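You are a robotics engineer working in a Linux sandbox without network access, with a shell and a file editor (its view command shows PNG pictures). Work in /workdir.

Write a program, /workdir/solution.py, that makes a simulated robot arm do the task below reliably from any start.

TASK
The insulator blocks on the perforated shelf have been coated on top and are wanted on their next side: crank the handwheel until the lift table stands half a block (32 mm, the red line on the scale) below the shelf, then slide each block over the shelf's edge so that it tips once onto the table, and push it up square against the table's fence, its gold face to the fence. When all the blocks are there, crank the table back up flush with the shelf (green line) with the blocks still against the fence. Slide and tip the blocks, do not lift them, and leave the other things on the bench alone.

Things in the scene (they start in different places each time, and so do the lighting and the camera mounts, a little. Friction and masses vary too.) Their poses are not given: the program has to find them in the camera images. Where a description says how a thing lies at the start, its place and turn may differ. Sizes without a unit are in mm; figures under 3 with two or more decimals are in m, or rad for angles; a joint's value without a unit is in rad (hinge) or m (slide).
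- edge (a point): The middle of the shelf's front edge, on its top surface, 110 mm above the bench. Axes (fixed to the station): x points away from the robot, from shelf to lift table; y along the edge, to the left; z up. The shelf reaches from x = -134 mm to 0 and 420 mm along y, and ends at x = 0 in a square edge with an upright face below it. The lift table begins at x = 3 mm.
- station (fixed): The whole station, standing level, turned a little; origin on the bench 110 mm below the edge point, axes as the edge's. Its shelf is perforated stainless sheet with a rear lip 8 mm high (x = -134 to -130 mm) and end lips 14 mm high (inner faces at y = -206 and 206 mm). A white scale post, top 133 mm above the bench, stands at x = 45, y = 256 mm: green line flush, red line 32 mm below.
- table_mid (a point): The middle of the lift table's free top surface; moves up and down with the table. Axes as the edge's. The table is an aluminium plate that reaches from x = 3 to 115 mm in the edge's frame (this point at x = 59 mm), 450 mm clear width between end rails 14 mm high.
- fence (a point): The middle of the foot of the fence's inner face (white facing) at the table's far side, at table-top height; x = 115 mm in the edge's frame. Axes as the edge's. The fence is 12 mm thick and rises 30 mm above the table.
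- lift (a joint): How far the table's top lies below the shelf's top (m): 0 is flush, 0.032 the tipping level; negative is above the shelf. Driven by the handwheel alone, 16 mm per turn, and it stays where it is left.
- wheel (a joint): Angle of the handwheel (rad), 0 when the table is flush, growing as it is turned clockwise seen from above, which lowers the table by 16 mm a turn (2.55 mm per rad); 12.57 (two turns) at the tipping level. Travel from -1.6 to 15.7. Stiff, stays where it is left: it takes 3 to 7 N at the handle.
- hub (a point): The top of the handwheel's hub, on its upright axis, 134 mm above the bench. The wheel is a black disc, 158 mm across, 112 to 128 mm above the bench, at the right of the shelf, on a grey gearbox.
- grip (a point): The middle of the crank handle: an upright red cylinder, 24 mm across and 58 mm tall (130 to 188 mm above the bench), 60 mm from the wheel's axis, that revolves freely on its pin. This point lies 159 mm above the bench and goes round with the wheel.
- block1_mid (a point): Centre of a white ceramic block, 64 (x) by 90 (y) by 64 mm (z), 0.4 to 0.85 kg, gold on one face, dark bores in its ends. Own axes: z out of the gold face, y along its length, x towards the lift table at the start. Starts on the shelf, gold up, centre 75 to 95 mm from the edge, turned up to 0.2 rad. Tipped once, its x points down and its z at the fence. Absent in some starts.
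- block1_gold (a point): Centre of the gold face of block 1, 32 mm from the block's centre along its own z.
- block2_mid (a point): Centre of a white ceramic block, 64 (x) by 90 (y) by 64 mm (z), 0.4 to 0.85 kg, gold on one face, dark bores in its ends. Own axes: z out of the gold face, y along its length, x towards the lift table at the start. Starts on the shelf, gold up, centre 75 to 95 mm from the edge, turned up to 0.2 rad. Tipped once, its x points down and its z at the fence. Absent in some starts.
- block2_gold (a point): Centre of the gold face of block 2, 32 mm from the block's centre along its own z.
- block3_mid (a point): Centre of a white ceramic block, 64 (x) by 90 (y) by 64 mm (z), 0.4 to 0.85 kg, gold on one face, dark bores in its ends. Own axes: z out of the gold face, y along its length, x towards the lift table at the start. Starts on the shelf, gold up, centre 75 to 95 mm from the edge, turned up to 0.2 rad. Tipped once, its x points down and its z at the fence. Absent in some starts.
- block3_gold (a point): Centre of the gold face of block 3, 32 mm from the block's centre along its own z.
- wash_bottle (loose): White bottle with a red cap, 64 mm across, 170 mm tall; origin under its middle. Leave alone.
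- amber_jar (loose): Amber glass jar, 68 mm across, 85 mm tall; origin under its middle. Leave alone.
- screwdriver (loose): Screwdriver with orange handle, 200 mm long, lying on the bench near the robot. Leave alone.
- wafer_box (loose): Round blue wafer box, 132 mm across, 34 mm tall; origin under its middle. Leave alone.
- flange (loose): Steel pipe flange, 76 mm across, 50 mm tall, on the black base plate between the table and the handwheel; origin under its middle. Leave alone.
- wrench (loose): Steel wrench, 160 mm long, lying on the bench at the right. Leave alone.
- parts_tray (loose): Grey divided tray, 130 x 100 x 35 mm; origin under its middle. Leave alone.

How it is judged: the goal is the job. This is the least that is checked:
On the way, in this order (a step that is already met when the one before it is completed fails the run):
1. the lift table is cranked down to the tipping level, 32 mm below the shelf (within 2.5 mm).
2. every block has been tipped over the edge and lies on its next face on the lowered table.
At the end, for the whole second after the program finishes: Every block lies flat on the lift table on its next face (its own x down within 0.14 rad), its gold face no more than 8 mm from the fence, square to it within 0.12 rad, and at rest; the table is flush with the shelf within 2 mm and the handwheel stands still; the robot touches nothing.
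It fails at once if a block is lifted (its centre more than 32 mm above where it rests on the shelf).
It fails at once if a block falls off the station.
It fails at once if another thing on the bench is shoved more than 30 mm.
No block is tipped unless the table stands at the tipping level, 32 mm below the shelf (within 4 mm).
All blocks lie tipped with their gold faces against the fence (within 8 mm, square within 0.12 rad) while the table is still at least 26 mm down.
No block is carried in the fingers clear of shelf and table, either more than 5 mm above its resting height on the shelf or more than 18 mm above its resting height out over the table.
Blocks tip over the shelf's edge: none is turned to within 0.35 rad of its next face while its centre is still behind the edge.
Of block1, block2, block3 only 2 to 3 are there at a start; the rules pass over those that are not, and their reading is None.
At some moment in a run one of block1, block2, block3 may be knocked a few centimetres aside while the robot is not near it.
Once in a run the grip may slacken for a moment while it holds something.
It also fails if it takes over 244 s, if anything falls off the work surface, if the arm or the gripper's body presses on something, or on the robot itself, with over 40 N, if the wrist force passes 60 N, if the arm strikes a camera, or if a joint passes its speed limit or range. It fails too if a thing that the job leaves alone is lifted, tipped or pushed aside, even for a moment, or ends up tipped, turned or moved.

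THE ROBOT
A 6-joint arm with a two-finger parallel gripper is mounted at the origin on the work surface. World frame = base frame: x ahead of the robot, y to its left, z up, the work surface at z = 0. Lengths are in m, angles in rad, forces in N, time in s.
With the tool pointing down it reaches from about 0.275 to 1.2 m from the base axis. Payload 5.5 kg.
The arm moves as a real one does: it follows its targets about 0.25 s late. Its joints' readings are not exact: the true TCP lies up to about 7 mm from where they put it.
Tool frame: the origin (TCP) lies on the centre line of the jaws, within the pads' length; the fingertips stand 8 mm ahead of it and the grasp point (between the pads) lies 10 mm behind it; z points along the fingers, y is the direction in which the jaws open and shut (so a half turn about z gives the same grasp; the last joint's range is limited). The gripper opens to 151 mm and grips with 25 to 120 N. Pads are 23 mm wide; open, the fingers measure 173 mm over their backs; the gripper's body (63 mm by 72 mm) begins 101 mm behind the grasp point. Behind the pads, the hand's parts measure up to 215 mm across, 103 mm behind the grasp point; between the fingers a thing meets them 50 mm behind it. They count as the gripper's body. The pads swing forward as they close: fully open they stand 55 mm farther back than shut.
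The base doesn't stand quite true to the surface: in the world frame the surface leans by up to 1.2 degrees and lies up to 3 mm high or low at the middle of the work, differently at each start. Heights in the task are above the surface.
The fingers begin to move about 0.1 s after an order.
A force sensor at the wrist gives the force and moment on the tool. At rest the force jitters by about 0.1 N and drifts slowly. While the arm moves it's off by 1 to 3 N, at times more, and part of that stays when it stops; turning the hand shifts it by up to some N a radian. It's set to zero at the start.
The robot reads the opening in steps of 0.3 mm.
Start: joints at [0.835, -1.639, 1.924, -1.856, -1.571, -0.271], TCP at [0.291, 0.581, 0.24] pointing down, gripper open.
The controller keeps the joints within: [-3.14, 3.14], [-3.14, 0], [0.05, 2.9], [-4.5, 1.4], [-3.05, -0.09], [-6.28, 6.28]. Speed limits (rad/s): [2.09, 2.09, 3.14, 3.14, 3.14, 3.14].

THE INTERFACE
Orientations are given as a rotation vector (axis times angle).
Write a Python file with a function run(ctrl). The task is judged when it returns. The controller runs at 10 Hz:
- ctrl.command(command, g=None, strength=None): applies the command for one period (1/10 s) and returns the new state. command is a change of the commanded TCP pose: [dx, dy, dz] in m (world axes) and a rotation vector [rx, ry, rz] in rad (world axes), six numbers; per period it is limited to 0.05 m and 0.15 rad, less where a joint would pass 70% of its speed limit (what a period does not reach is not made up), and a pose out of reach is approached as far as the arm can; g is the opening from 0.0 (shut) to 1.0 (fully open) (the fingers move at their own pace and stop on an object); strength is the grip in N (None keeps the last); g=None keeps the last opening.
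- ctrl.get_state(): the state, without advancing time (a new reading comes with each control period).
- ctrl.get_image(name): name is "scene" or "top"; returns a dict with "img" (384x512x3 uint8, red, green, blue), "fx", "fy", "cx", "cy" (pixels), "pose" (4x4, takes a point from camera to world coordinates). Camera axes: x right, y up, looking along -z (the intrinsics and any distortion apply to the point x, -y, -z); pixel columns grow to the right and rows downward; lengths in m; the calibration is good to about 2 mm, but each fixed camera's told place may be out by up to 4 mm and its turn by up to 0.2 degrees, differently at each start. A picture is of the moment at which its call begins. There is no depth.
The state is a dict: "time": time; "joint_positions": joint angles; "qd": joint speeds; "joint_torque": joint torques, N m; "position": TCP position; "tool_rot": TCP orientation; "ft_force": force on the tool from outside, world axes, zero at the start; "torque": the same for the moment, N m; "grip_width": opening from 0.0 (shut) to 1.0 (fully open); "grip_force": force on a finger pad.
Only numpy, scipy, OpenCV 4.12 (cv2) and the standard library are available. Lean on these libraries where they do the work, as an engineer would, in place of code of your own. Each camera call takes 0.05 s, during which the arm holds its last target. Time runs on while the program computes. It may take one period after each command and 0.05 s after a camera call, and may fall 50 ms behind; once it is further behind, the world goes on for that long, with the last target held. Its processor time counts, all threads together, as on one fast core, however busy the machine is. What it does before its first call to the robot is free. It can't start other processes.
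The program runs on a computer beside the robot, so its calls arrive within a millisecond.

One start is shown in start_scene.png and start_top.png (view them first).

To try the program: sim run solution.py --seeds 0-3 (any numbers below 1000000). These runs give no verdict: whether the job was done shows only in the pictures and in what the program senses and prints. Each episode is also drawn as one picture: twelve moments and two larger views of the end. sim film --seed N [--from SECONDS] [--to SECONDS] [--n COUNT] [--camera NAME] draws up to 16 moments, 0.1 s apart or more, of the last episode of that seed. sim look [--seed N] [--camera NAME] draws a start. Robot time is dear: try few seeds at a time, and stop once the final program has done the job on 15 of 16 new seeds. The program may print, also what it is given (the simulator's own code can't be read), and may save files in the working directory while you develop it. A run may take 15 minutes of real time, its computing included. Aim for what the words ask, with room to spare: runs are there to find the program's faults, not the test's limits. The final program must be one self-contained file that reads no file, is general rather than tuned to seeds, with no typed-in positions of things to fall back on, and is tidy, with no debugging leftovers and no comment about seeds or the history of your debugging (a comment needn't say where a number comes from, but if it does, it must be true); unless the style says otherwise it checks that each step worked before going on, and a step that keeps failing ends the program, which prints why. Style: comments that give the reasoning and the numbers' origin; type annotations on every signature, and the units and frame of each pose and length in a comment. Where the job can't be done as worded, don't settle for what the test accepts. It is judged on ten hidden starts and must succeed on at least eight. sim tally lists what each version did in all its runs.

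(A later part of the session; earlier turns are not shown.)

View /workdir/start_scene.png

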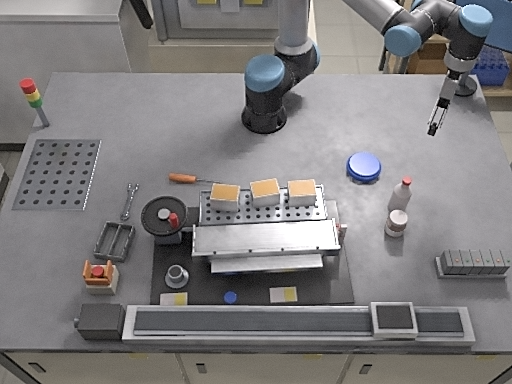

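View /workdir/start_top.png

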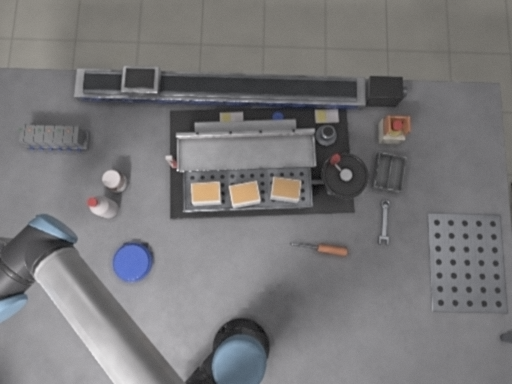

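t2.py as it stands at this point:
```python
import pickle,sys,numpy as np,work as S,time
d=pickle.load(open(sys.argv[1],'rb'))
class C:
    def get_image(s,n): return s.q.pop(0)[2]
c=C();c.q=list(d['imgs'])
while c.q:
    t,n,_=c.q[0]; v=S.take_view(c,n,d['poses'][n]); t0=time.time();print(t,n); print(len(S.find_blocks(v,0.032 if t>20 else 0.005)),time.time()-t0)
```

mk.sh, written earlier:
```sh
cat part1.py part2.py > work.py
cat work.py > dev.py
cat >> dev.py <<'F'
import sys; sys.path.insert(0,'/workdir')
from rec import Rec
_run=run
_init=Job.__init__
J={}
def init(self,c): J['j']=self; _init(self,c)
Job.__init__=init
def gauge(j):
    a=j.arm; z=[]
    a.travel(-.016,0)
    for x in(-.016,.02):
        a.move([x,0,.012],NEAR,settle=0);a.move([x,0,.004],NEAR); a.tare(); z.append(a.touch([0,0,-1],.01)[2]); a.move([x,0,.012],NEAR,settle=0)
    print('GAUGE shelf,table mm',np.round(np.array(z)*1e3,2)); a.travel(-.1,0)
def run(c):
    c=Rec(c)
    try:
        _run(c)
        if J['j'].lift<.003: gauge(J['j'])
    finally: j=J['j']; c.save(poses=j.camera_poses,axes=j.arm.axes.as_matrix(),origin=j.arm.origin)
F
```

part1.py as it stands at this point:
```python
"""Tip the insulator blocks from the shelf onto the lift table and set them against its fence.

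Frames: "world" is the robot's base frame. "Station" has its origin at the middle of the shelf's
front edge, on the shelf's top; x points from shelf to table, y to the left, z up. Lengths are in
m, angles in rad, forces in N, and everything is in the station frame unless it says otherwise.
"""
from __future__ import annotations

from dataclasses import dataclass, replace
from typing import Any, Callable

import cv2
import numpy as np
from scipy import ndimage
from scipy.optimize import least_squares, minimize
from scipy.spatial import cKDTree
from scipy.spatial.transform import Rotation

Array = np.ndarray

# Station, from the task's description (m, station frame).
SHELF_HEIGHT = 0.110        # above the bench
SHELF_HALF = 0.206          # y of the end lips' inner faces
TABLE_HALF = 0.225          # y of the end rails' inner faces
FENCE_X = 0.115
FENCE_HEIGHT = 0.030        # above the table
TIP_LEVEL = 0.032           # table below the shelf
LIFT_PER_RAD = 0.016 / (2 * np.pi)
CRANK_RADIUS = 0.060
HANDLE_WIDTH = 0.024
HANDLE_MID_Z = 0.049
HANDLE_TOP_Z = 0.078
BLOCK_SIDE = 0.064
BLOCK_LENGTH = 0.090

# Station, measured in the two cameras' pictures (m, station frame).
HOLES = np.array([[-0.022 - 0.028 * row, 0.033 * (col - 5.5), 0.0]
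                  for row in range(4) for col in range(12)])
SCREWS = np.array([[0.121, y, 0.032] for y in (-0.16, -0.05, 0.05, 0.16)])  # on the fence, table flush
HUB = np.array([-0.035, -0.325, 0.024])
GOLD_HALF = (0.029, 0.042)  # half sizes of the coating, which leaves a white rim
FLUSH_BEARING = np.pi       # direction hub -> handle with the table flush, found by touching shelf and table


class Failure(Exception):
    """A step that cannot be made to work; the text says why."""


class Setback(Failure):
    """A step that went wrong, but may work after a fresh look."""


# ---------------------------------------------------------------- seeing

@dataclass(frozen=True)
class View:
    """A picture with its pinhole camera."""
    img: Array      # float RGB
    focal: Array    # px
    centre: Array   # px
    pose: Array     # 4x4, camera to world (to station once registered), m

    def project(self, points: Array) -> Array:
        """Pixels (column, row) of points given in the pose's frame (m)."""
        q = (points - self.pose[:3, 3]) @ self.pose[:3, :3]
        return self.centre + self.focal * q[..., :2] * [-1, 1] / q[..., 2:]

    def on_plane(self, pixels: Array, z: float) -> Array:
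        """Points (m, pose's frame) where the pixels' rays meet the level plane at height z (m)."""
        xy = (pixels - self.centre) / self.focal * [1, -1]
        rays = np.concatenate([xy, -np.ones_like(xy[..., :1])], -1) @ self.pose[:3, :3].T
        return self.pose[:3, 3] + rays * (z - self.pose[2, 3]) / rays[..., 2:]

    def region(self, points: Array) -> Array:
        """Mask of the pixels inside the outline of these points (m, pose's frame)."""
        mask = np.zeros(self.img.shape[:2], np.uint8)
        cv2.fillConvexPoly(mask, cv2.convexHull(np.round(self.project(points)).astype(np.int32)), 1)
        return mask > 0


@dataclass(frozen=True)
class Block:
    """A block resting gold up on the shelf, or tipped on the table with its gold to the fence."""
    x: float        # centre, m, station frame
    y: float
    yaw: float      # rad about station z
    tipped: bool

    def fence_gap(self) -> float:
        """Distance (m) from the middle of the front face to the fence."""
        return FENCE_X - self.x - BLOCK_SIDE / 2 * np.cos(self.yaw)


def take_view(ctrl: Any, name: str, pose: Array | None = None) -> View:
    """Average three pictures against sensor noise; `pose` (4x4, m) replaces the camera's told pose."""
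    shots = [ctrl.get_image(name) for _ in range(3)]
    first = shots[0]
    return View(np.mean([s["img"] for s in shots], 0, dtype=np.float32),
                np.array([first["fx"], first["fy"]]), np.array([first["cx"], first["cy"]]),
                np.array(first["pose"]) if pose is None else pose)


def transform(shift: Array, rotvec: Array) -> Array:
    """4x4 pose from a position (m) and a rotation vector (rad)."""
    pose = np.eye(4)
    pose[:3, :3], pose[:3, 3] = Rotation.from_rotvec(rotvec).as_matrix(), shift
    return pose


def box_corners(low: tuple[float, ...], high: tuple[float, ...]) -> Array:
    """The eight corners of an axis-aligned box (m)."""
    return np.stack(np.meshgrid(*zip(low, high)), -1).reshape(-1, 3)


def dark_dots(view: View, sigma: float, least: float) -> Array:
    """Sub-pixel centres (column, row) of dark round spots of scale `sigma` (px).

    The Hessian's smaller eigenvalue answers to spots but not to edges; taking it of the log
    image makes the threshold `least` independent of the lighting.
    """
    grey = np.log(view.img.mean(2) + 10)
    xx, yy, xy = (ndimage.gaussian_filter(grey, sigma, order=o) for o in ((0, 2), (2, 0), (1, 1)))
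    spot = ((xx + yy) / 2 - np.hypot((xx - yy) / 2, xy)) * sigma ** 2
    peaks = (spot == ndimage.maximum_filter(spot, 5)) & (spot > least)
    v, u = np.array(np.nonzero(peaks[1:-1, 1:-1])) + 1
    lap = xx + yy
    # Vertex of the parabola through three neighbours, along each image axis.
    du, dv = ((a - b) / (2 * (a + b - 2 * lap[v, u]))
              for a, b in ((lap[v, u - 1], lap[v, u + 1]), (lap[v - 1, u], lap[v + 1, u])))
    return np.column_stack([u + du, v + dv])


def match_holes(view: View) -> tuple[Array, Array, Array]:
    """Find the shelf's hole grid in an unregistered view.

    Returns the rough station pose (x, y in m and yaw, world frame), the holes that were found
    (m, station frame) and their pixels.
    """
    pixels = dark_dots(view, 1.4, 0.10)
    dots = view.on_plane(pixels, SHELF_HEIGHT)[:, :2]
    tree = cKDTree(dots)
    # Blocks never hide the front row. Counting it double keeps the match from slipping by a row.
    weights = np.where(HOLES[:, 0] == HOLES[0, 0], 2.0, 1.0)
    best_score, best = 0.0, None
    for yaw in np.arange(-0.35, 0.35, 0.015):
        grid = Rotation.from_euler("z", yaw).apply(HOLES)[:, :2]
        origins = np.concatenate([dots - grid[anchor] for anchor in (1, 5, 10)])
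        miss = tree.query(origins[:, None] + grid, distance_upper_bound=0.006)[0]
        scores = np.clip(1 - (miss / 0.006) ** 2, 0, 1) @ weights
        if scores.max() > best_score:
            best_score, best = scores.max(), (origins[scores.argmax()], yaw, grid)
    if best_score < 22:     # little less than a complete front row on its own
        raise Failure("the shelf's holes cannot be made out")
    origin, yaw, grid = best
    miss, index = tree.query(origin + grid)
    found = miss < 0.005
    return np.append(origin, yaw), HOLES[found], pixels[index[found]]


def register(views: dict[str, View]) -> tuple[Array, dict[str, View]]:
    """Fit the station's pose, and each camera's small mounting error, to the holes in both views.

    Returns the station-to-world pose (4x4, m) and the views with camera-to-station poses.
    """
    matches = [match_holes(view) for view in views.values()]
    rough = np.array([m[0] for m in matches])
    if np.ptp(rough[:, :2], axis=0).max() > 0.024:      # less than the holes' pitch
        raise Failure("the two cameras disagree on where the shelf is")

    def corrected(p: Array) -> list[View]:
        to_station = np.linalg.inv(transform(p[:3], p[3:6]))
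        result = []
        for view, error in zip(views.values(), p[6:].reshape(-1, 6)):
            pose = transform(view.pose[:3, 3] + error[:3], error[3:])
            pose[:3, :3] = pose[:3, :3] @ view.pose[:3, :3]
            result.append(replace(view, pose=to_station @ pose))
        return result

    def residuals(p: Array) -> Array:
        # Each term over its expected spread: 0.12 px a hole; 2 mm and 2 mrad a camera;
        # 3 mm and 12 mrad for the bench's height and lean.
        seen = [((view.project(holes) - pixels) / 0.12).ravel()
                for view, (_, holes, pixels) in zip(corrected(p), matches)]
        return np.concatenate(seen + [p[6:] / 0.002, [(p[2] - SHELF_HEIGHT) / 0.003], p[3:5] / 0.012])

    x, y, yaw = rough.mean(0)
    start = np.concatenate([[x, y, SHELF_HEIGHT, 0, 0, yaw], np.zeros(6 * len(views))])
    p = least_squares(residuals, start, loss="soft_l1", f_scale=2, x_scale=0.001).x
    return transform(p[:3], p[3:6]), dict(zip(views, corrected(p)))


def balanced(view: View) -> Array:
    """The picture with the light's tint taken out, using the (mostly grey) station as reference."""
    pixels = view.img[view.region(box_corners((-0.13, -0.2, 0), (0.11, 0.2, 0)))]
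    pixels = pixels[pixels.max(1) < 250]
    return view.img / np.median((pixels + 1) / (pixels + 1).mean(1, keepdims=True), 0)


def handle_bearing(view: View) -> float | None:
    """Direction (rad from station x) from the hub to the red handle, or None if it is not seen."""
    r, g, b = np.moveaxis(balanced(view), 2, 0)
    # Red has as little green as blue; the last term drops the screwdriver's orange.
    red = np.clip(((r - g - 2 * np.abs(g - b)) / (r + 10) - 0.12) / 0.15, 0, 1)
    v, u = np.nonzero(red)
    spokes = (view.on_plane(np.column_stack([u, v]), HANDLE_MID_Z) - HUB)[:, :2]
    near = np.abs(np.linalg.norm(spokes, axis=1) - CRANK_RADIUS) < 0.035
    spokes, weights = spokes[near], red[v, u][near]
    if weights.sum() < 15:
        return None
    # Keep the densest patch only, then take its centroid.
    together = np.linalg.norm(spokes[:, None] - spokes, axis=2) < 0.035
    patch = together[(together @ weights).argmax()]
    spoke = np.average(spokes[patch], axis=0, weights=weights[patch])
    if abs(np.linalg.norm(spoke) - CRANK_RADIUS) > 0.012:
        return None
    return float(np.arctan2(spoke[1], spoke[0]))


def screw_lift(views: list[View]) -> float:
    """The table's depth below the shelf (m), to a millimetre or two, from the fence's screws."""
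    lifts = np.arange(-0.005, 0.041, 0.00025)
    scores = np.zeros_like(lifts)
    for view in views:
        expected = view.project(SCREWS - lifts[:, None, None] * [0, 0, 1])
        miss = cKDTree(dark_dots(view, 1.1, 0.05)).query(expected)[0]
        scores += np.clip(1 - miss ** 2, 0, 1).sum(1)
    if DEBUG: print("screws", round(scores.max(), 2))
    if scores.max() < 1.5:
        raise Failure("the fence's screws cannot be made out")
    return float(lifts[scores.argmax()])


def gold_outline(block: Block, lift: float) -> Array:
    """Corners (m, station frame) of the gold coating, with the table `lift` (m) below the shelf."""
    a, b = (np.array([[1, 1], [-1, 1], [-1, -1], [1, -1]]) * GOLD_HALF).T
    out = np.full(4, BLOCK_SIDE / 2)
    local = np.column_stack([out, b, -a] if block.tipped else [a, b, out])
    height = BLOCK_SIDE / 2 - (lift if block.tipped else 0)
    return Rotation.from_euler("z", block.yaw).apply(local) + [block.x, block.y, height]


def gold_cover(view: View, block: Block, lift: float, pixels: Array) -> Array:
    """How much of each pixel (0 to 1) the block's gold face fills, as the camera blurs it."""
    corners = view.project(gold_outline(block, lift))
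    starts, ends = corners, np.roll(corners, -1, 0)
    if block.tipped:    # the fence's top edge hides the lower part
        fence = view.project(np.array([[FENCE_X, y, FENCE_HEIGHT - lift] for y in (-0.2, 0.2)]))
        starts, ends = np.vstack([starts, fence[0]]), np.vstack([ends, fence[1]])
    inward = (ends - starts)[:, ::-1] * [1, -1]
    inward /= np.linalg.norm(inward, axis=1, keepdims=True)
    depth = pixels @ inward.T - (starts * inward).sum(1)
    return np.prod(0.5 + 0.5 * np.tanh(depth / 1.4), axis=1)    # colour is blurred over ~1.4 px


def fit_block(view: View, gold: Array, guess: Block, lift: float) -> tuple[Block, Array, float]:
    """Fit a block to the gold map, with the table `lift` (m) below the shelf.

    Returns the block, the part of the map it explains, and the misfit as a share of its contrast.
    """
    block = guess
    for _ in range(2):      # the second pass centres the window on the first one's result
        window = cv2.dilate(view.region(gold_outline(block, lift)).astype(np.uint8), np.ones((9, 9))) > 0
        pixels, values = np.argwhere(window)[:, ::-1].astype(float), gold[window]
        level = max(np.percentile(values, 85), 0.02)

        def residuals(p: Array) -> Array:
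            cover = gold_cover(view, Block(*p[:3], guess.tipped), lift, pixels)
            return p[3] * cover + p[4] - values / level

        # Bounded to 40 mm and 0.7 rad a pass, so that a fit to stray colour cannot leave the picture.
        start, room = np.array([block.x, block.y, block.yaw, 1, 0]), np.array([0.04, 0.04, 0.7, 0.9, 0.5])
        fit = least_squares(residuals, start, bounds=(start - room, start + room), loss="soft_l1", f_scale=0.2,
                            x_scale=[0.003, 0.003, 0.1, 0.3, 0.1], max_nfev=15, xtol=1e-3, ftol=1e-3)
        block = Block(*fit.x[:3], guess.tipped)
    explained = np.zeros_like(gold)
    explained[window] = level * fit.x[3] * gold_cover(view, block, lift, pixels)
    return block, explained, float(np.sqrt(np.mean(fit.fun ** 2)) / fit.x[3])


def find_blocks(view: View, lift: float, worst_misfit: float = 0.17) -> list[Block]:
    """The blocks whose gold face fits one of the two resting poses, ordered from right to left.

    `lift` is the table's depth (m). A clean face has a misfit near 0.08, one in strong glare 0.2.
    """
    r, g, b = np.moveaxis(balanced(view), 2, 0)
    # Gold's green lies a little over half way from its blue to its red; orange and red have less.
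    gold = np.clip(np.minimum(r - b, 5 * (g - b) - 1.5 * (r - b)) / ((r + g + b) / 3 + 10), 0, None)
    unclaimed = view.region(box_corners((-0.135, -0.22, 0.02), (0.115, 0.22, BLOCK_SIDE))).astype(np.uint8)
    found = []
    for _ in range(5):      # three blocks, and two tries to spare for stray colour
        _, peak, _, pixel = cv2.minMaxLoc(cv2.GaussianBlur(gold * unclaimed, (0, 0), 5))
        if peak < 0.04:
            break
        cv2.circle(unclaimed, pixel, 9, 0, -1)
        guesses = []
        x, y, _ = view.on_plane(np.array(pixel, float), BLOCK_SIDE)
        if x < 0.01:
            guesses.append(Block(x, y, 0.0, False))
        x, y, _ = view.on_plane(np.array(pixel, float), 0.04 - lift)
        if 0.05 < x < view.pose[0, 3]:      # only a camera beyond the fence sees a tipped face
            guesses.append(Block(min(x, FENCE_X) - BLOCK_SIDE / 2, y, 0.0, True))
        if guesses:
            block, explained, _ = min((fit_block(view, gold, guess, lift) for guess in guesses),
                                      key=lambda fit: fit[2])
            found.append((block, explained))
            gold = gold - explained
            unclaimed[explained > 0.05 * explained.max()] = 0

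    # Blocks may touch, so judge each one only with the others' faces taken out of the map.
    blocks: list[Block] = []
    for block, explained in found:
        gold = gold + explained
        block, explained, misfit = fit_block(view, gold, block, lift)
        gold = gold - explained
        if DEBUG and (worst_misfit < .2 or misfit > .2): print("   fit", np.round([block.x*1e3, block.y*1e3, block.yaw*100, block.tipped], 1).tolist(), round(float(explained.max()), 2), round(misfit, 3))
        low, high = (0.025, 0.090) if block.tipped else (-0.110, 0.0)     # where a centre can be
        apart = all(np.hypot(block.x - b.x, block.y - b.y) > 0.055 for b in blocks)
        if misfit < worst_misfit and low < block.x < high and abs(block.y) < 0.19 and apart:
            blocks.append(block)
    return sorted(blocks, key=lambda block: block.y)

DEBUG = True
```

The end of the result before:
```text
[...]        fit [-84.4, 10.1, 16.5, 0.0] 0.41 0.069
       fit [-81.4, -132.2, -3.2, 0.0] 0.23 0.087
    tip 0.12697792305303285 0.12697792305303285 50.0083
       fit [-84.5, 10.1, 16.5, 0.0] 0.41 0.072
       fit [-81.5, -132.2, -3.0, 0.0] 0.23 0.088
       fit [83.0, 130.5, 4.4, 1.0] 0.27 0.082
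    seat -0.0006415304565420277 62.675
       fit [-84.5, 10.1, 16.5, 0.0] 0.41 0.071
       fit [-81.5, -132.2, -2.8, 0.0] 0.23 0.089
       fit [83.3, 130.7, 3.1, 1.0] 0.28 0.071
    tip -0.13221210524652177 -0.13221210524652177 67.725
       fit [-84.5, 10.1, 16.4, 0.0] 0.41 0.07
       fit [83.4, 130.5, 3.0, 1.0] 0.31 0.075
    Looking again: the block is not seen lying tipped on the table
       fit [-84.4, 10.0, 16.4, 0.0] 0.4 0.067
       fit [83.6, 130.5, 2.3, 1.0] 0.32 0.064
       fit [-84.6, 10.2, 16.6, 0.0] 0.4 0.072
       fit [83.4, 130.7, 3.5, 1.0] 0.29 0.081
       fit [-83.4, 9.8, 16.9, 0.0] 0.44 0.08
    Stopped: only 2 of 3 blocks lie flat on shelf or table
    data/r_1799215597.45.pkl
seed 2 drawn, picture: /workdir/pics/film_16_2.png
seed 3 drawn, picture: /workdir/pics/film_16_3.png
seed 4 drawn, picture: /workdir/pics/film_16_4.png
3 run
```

```bash
cd /workdir; cat > lastimg.py <<'E'
import pickle,cv2,numpy as np,sys,work as S
d=pickle.load(open(sys.argv[1],'rb'))
t0=float(sys.argv[2]) if len(sys.argv)>2 else 1e9
out=[]
for n in('scene','top'):
    q=[i for t,m,i in d['imgs'] if m==n and t<t0][-3:]
    class C:
        def get_image(s,n): return q.pop(0)
    v=S.take_view(C(),n,d['poses'][n]); u,w=v.project(np.array([0,0,0.])).astype(int)
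    r,g,b=np.moveaxis(S.balanced(v),2,0)
    gold=np.clip(np.minimum(r-b,5*(g-b)-1.5*(r-b))/((r+g+b)/3+10),0,None)
    sl=np.s_[w-60:w+55,u-90:u+90]
    out.append(np.hstack([v.img[sl],np.repeat(np.clip(gold[sl]*500,0,255)[...,None],3,2)]))
    if n=='scene' and len(sys.argv)>3:
        y=float(sys.argv[3]);uu,ww=v.project(np.array([.115,y,.015])).astype(int);print(v.img[ww-7:ww+7,uu].round(),S.balanced(v)[ww-7:ww+7,uu].round(),gold[ww-7:ww+7,uu].round(2))
cv2.imwrite('all.png',cv2.resize(np.vstack(out).astype('u1'),None,fx=4.5,fy=4.5,interpolation=cv2.INTER_CUBIC)[...,::-1])
E
python3 lastimg.py data/r_1799215597.45.pkl 1e9 -0.13
```

View /workdir/all.png

```text
[[202. 198. 198.]
 [202. 198. 199.]
 [207. 202. 202.]
 [215. 209. 208.]
 [214. 206. 203.]
 [145. 134. 128.]
 [103.  90.  83.]
 [110.  94.  87.]
 [109.  94.  87.]
 [ 84.  70.  66.]
 [195. 183. 182.]
 [206. 196. 197.]
 [206. 197. 201.]
 [142. 134. 139.]] [[200. 203. 196.]
 [200. 203. 196.]
 [205. 207. 199.]
 [213. 215. 205.]
 [212. 211. 200.]
 [144. 137. 127.]
 [102.  92.  82.]
 [109.  96.  85.]
 [108.  96.  86.]
 [ 83.  72.  65.]
 [193. 188. 179.]
 [204. 201. 195.]
 [204. 202. 198.]
 [141. 138. 137.]] [0.02 0.02 0.03 0.03 0.05 0.12 0.19 0.18 0.16 0.09 0.07 0.04 0.03 0.  ]
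```

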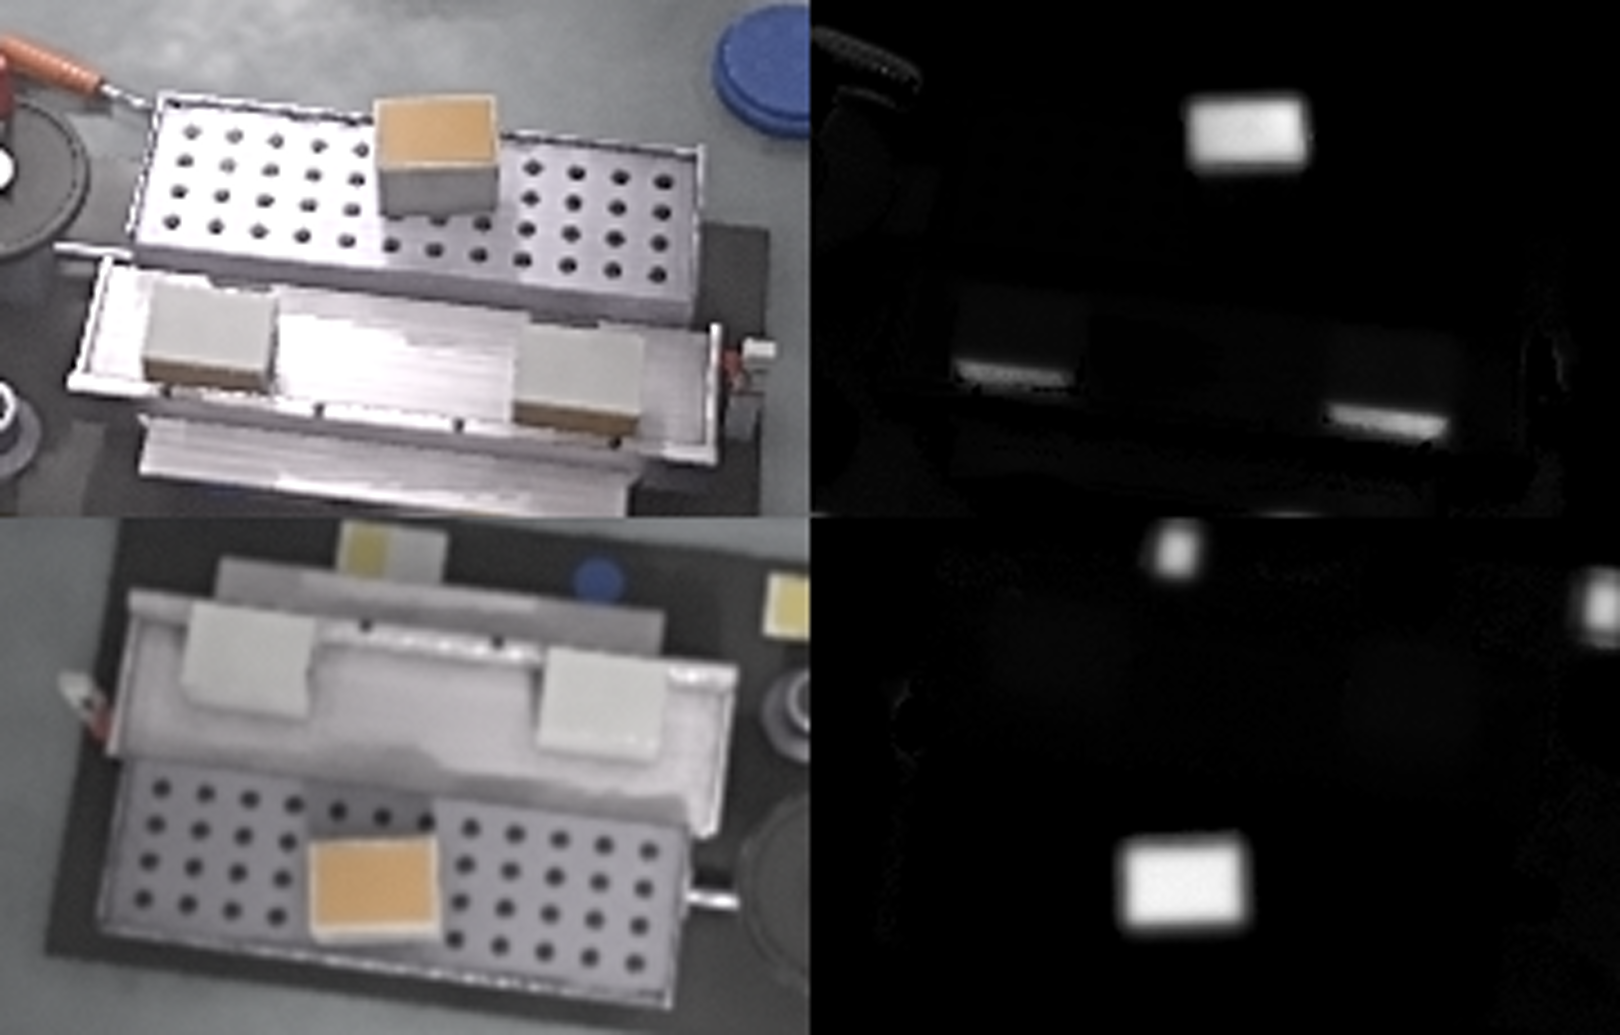

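```bash
cd /workdir; python3 - <<'E'
s=open('part1.py').read()
s=s.replace('''        _, peak, _, pixel = cv2.minMaxLoc(cv2.GaussianBlur(gold * unclaimed, (0, 0), 5))
        if peak < 0.04:
''','''        # White ceramic reads up to 0.04; a backlit gold strip over the fence is 4 px of about 0.15.
        _, peak, _, pixel = cv2.minMaxLoc(cv2.GaussianBlur((gold - 0.04).clip(0) * unclaimed, (0, 0), 5))
        if peak < 0.004:
''')
s=s.replace("if misfit < worst_misfit and low < block.x < high and abs(block.y) < 0.19 and apart:",
"plausible = low < block.x < high and abs(block.y) < 0.19 and apart\n        if plausible and misfit < worst_misfit and explained.max() > 0.07:")
s=s.replace("for _ in range(5):      # three blocks, and two tries to spare for stray colour","for _ in range(6):      # three blocks, and as many tries to spare for stray colour")
open('part1.py','w').write(s)
E
sh mk.sh; cat > t2.py <<'E'
import pickle,sys,numpy as np,work as S,time
S.DEBUG='-v' in sys.argv
for f in [a for a in sys.argv[1:] if a!='-v']:
    d=pickle.load(open(f,'rb'))
    if 'poses' not in d: continue
    class C:
        def get_image(s,n): return s.q.pop(0)[2]
    c=C();c.q=list(d['imgs']);print(f)
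    while c.q:
        t,n,_=c.q[0]; v=S.take_view(c,n,d['poses'][n]); t0=time.time()
        try: l=S.screw_lift([v])
        except S.Failure: l=.032
        l=.032 if l>.02 else 0
        b=S.find_blocks(v,l); print(' ',round(t),n,l,len(b),round(time.time()-t0,2),[(round(x.x*1e3),round(x.y*1e3),round(float(x.yaw),2)) for x in b])
E
python3 t2.py data/r_*; python3 t2.py -v data/r_1799215597.45.pkl | tail -24
```

```text
data/r_1799215169.pkl
  0 top 0 3 0.15 [(-75, -137, -0.17), (-79, 5, -0.05), (-81, 129, 0.14)]
  0 scene 0 3 0.14 [(-75, -137, -0.17), (-79, 4, -0.05), (-79, 127, 0.09)]
  47 scene 0.032 3 0.18 [(-76, -137, -0.17), (-89, 37, 0.03), (-77, 126, 0.05)]
  47 scene 0.032 2 0.18 [(-76, -137, -0.17), (-89, 37, 0.03)]
  52 scene 0.032 2 0.16 [(-76, -137, -0.17), (-89, 37, 0.02)]
  52 top 0.032 3 0.15 [(-75, -136, -0.18), (-89, 38, 0.02), (-81, 129, 0.1)]
data/r_1799215402.pkl
  0 top 0 3 0.16 [(-75, -137, -0.17), (-79, 5, -0.05), (-81, 129, 0.14)]
  0 scene 0 3 0.13 [(-75, -137, -0.17), (-79, 4, -0.05), (-79, 127, 0.09)]
  47 scene 0.032 3 0.18 [(-76, -137, -0.17), (-89, 37, 0.03), (-77, 126, 0.05)]
  47 scene 0.032 2 0.18 [(-76, -137, -0.17), (-89, 37, 0.03)]
  52 scene 0.032 2 0.18 [(-76, -137, -0.17), (-89, 37, 0.02)]
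  52 top 0.032 3 0.15 [(-75, -136, -0.18), (-89, 38, 0.02), (-81, 129, 0.1)]
  64 scene 0.032 2 0.34 [(83, -130, -0.01), (-90, 36, 0.02)]
  68 scene 0.032 2 0.31 [(83, -130, -0.0), (-90, 36, 0.03)]
  69 top 0.032 2 0.11 [(-89, 38, 0.03), (-81, 129, 0.11)]
  79 scene 0.032 3 0.28 [(83, -130, -0.01), (-90, 36, 0.02), (83, 134, -0.0)]
  89 scene 0.032 3 0.18 [(83, -130, -0.0), (83, 33, -0.0), (84, 133, 0.0)]
  112 scene 0 3 0.16 [(83, -130, -0.02), (83, 33, -0.0), (84, 134, -0.01)]
  112 scene 0 3 0.17 [(84, -130, -0.02), (83, 33, -0.0), (84, 133, -0.01)]
data/r_1799215597.45.pkl
  0 top 0 3 0.16 [(-82, -133, -0.03), (-83, 10, 0.17), (-75, 127, -0.13)]
  0 scene 0 3 0.13 [(-82, -132, -0.03), (-85, 10, 0.16), (-75, 127, -0.14)]
  46 scene 0.032 3 0.13 [(-81, -132, -0.03), (-84, 10, 0.16), (-75, 127, -0.13)]
  47 scene 0.032 3 0.13 [(-81, -132, -0.03), (-84, 10, 0.16), (-75, 127, -0.13)]
  50 scene 0.032 3 0.14 [(-81, -132, -0.03), (-84, 10, 0.16), (-75, 127, -0.14)]
  57 scene 0.032 3 0.17 [(-82, -132, -0.03), (-84, 10, 0.17), (83, 130, 0.04)]
  66 scene 0.032 3 0.15 [(-81, -132, -0.03), (-84, 10, 0.17), (83, 131, 0.03)]
  68 scene 0.032 3 0.16 [(-81, -132, -0.03), (-84, 10, 0.16), (83, 131, 0.03)]
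  75 scene 0.032 3 0.18 [(81, -134, -0.02), (-85, 10, 0.16), (83, 131, 0.03)]
  77 scene 0.032 3 0.19 [(80, -134, -0.02), (-84, 10, 0.16), (84, 131, 0.02)]
  82 scene 0.032 3 0.19 [(81, -133, -0.03), (-85, 10, 0.17), (83, 131, 0.03)]
  82 top 0.032 1 0.08 [(-83, 10, 0.17)]
data/r_1799215639.91.pkl
  0 top 0 2 0.17 [(-93, -132, -0.13), (-92, -2, 0.06)]
  0 scene 0 2 0.23 [(-93, -132, -0.13), (-93, -3, 0.05)]
  47 scene 0.032 2 0.19 [(-93, -132, -0.13), (-96, 57, -0.03)]
  48 scene 0.032 2 0.2 [(-93, -132, -0.13), (-96, 57, -0.03)]
  49 scene 0.032 2 0.19 [(-93, -131, -0.13), (-96, 57, -0.02)]
  57 scene 0.032 2 0.25 [(84, -128, 0.01), (-96, 57, -0.02)]
  65 scene 0.032 2 0.22 [(84, -128, 0.01), (-96, 57, -0.02)]
  67 scene 0.032 2 0.24 [(84, -127, 0.01), (-96, 57, -0.02)]
  75 scene 0.032 2 0.27 [(84, -127, 0.01), (84, 57, 0.0)]
  83 scene 0.032 2 0.26 [(84, -127, 0.01), (84, 58, -0.0)]
  106 scene 0 2 0.21 [(84, -127, 0.0), (85, 58, -0.0)]
  107 scene 0 2 0.27 [(84, -127, 0.0), (85, 58, -0.0)]
data/r_1799215640.19.pkl
  0 top 0 2 0.1 [(-81, -121, -0.14), (-83, 11, 0.09)]
  0 scene 0 2 0.11 [(-82, -121, -0.14), (-84, 11, 0.1)]
  45 scene 0.032 2 0.1 [(-82, -121, -0.14), (-84, 11, 0.09)]
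  46 scene 0.032 2 0.11 [(-82, -121, -0.14), (-84, 11, 0.1)]
  48 scene 0.032 2 0.11 [(-82, -121, -0.14), (-84, 11, 0.1)]
  56 scene 0.032 2 0.13 [(84, -118, -0.01), (-84, 12, 0.1)]
  64 scene 0.032 2 0.13 [(85, -118, -0.0), (-98, 39, 0.01)]
  65 scene 0.032 2 0.13 [(85, -118, -0.0), (-98, 39, 0.01)]
  73 scene 0.032 2 0.15 [(85, -118, -0.01), (84, 36, 0.0)]
  81 scene 0.032 2 0.15 [(85, -118, -0.01), (84, 36, 0.0)]
  104 scene 0 2 0.13 [(85, -118, 0.0), (85, 35, -0.0)]
  105 scene 0 2 0.15 [(85, -118, 0.0), (85, 35, -0.01)]
  66 scene 0.032 3 0.17 [(-81, -132, -0.03), (-84, 10, 0.17), (83, 131, 0.03)]
screws 3.72
   fit [-84.4, 10.0, 16.5, 0.0] 0.41 0.066
   fit [-81.3, -131.9, -3.3, 0.0] 0.24 0.085
   fit [83.4, 130.7, 2.7, 1.0] 0.32 0.067
  68 scene 0.032 3 0.16 [(-81, -132, -0.03), (-84, 10, 0.16), (83, 131, 0.03)]
screws 3.85
   fit [-84.5, 10.1, 16.4, 0.0] 0.41 0.07
   fit [83.4, 130.5, 3.0, 1.0] 0.31 0.075
   fit [80.6, -133.5, -2.2, 1.0] 0.17 0.117
  75 scene 0.032 3 0.18 [(81, -134, -0.02), (-85, 10, 0.16), (83, 131, 0.03)]
screws 3.84
   fit [-84.4, 10.0, 16.4, 0.0] 0.4 0.067
   fit [83.5, 130.6, 2.3, 1.0] 0.32 0.064
   fit [80.3, -133.5, -2.0, 1.0] 0.15 0.132
  77 scene 0.032 3 0.16 [(80, -134, -0.02), (-84, 10, 0.16), (84, 131, 0.02)]
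screws 3.84
   fit [-84.6, 10.2, 16.6, 0.0] 0.4 0.072
   fit [83.4, 130.7, 3.5, 1.0] 0.29 0.081
   fit [80.7, -133.3, -3.2, 1.0] 0.16 0.122
  82 scene 0.032 3 0.15 [(81, -133, -0.03), (-85, 10, 0.17), (83, 131, 0.03)]
screws 1.86
   fit [-83.4, 9.8, 16.9, 0.0] 0.44 0.08
  82 top 0.032 1 0.08 [(-83, 10, 0.17)]
```

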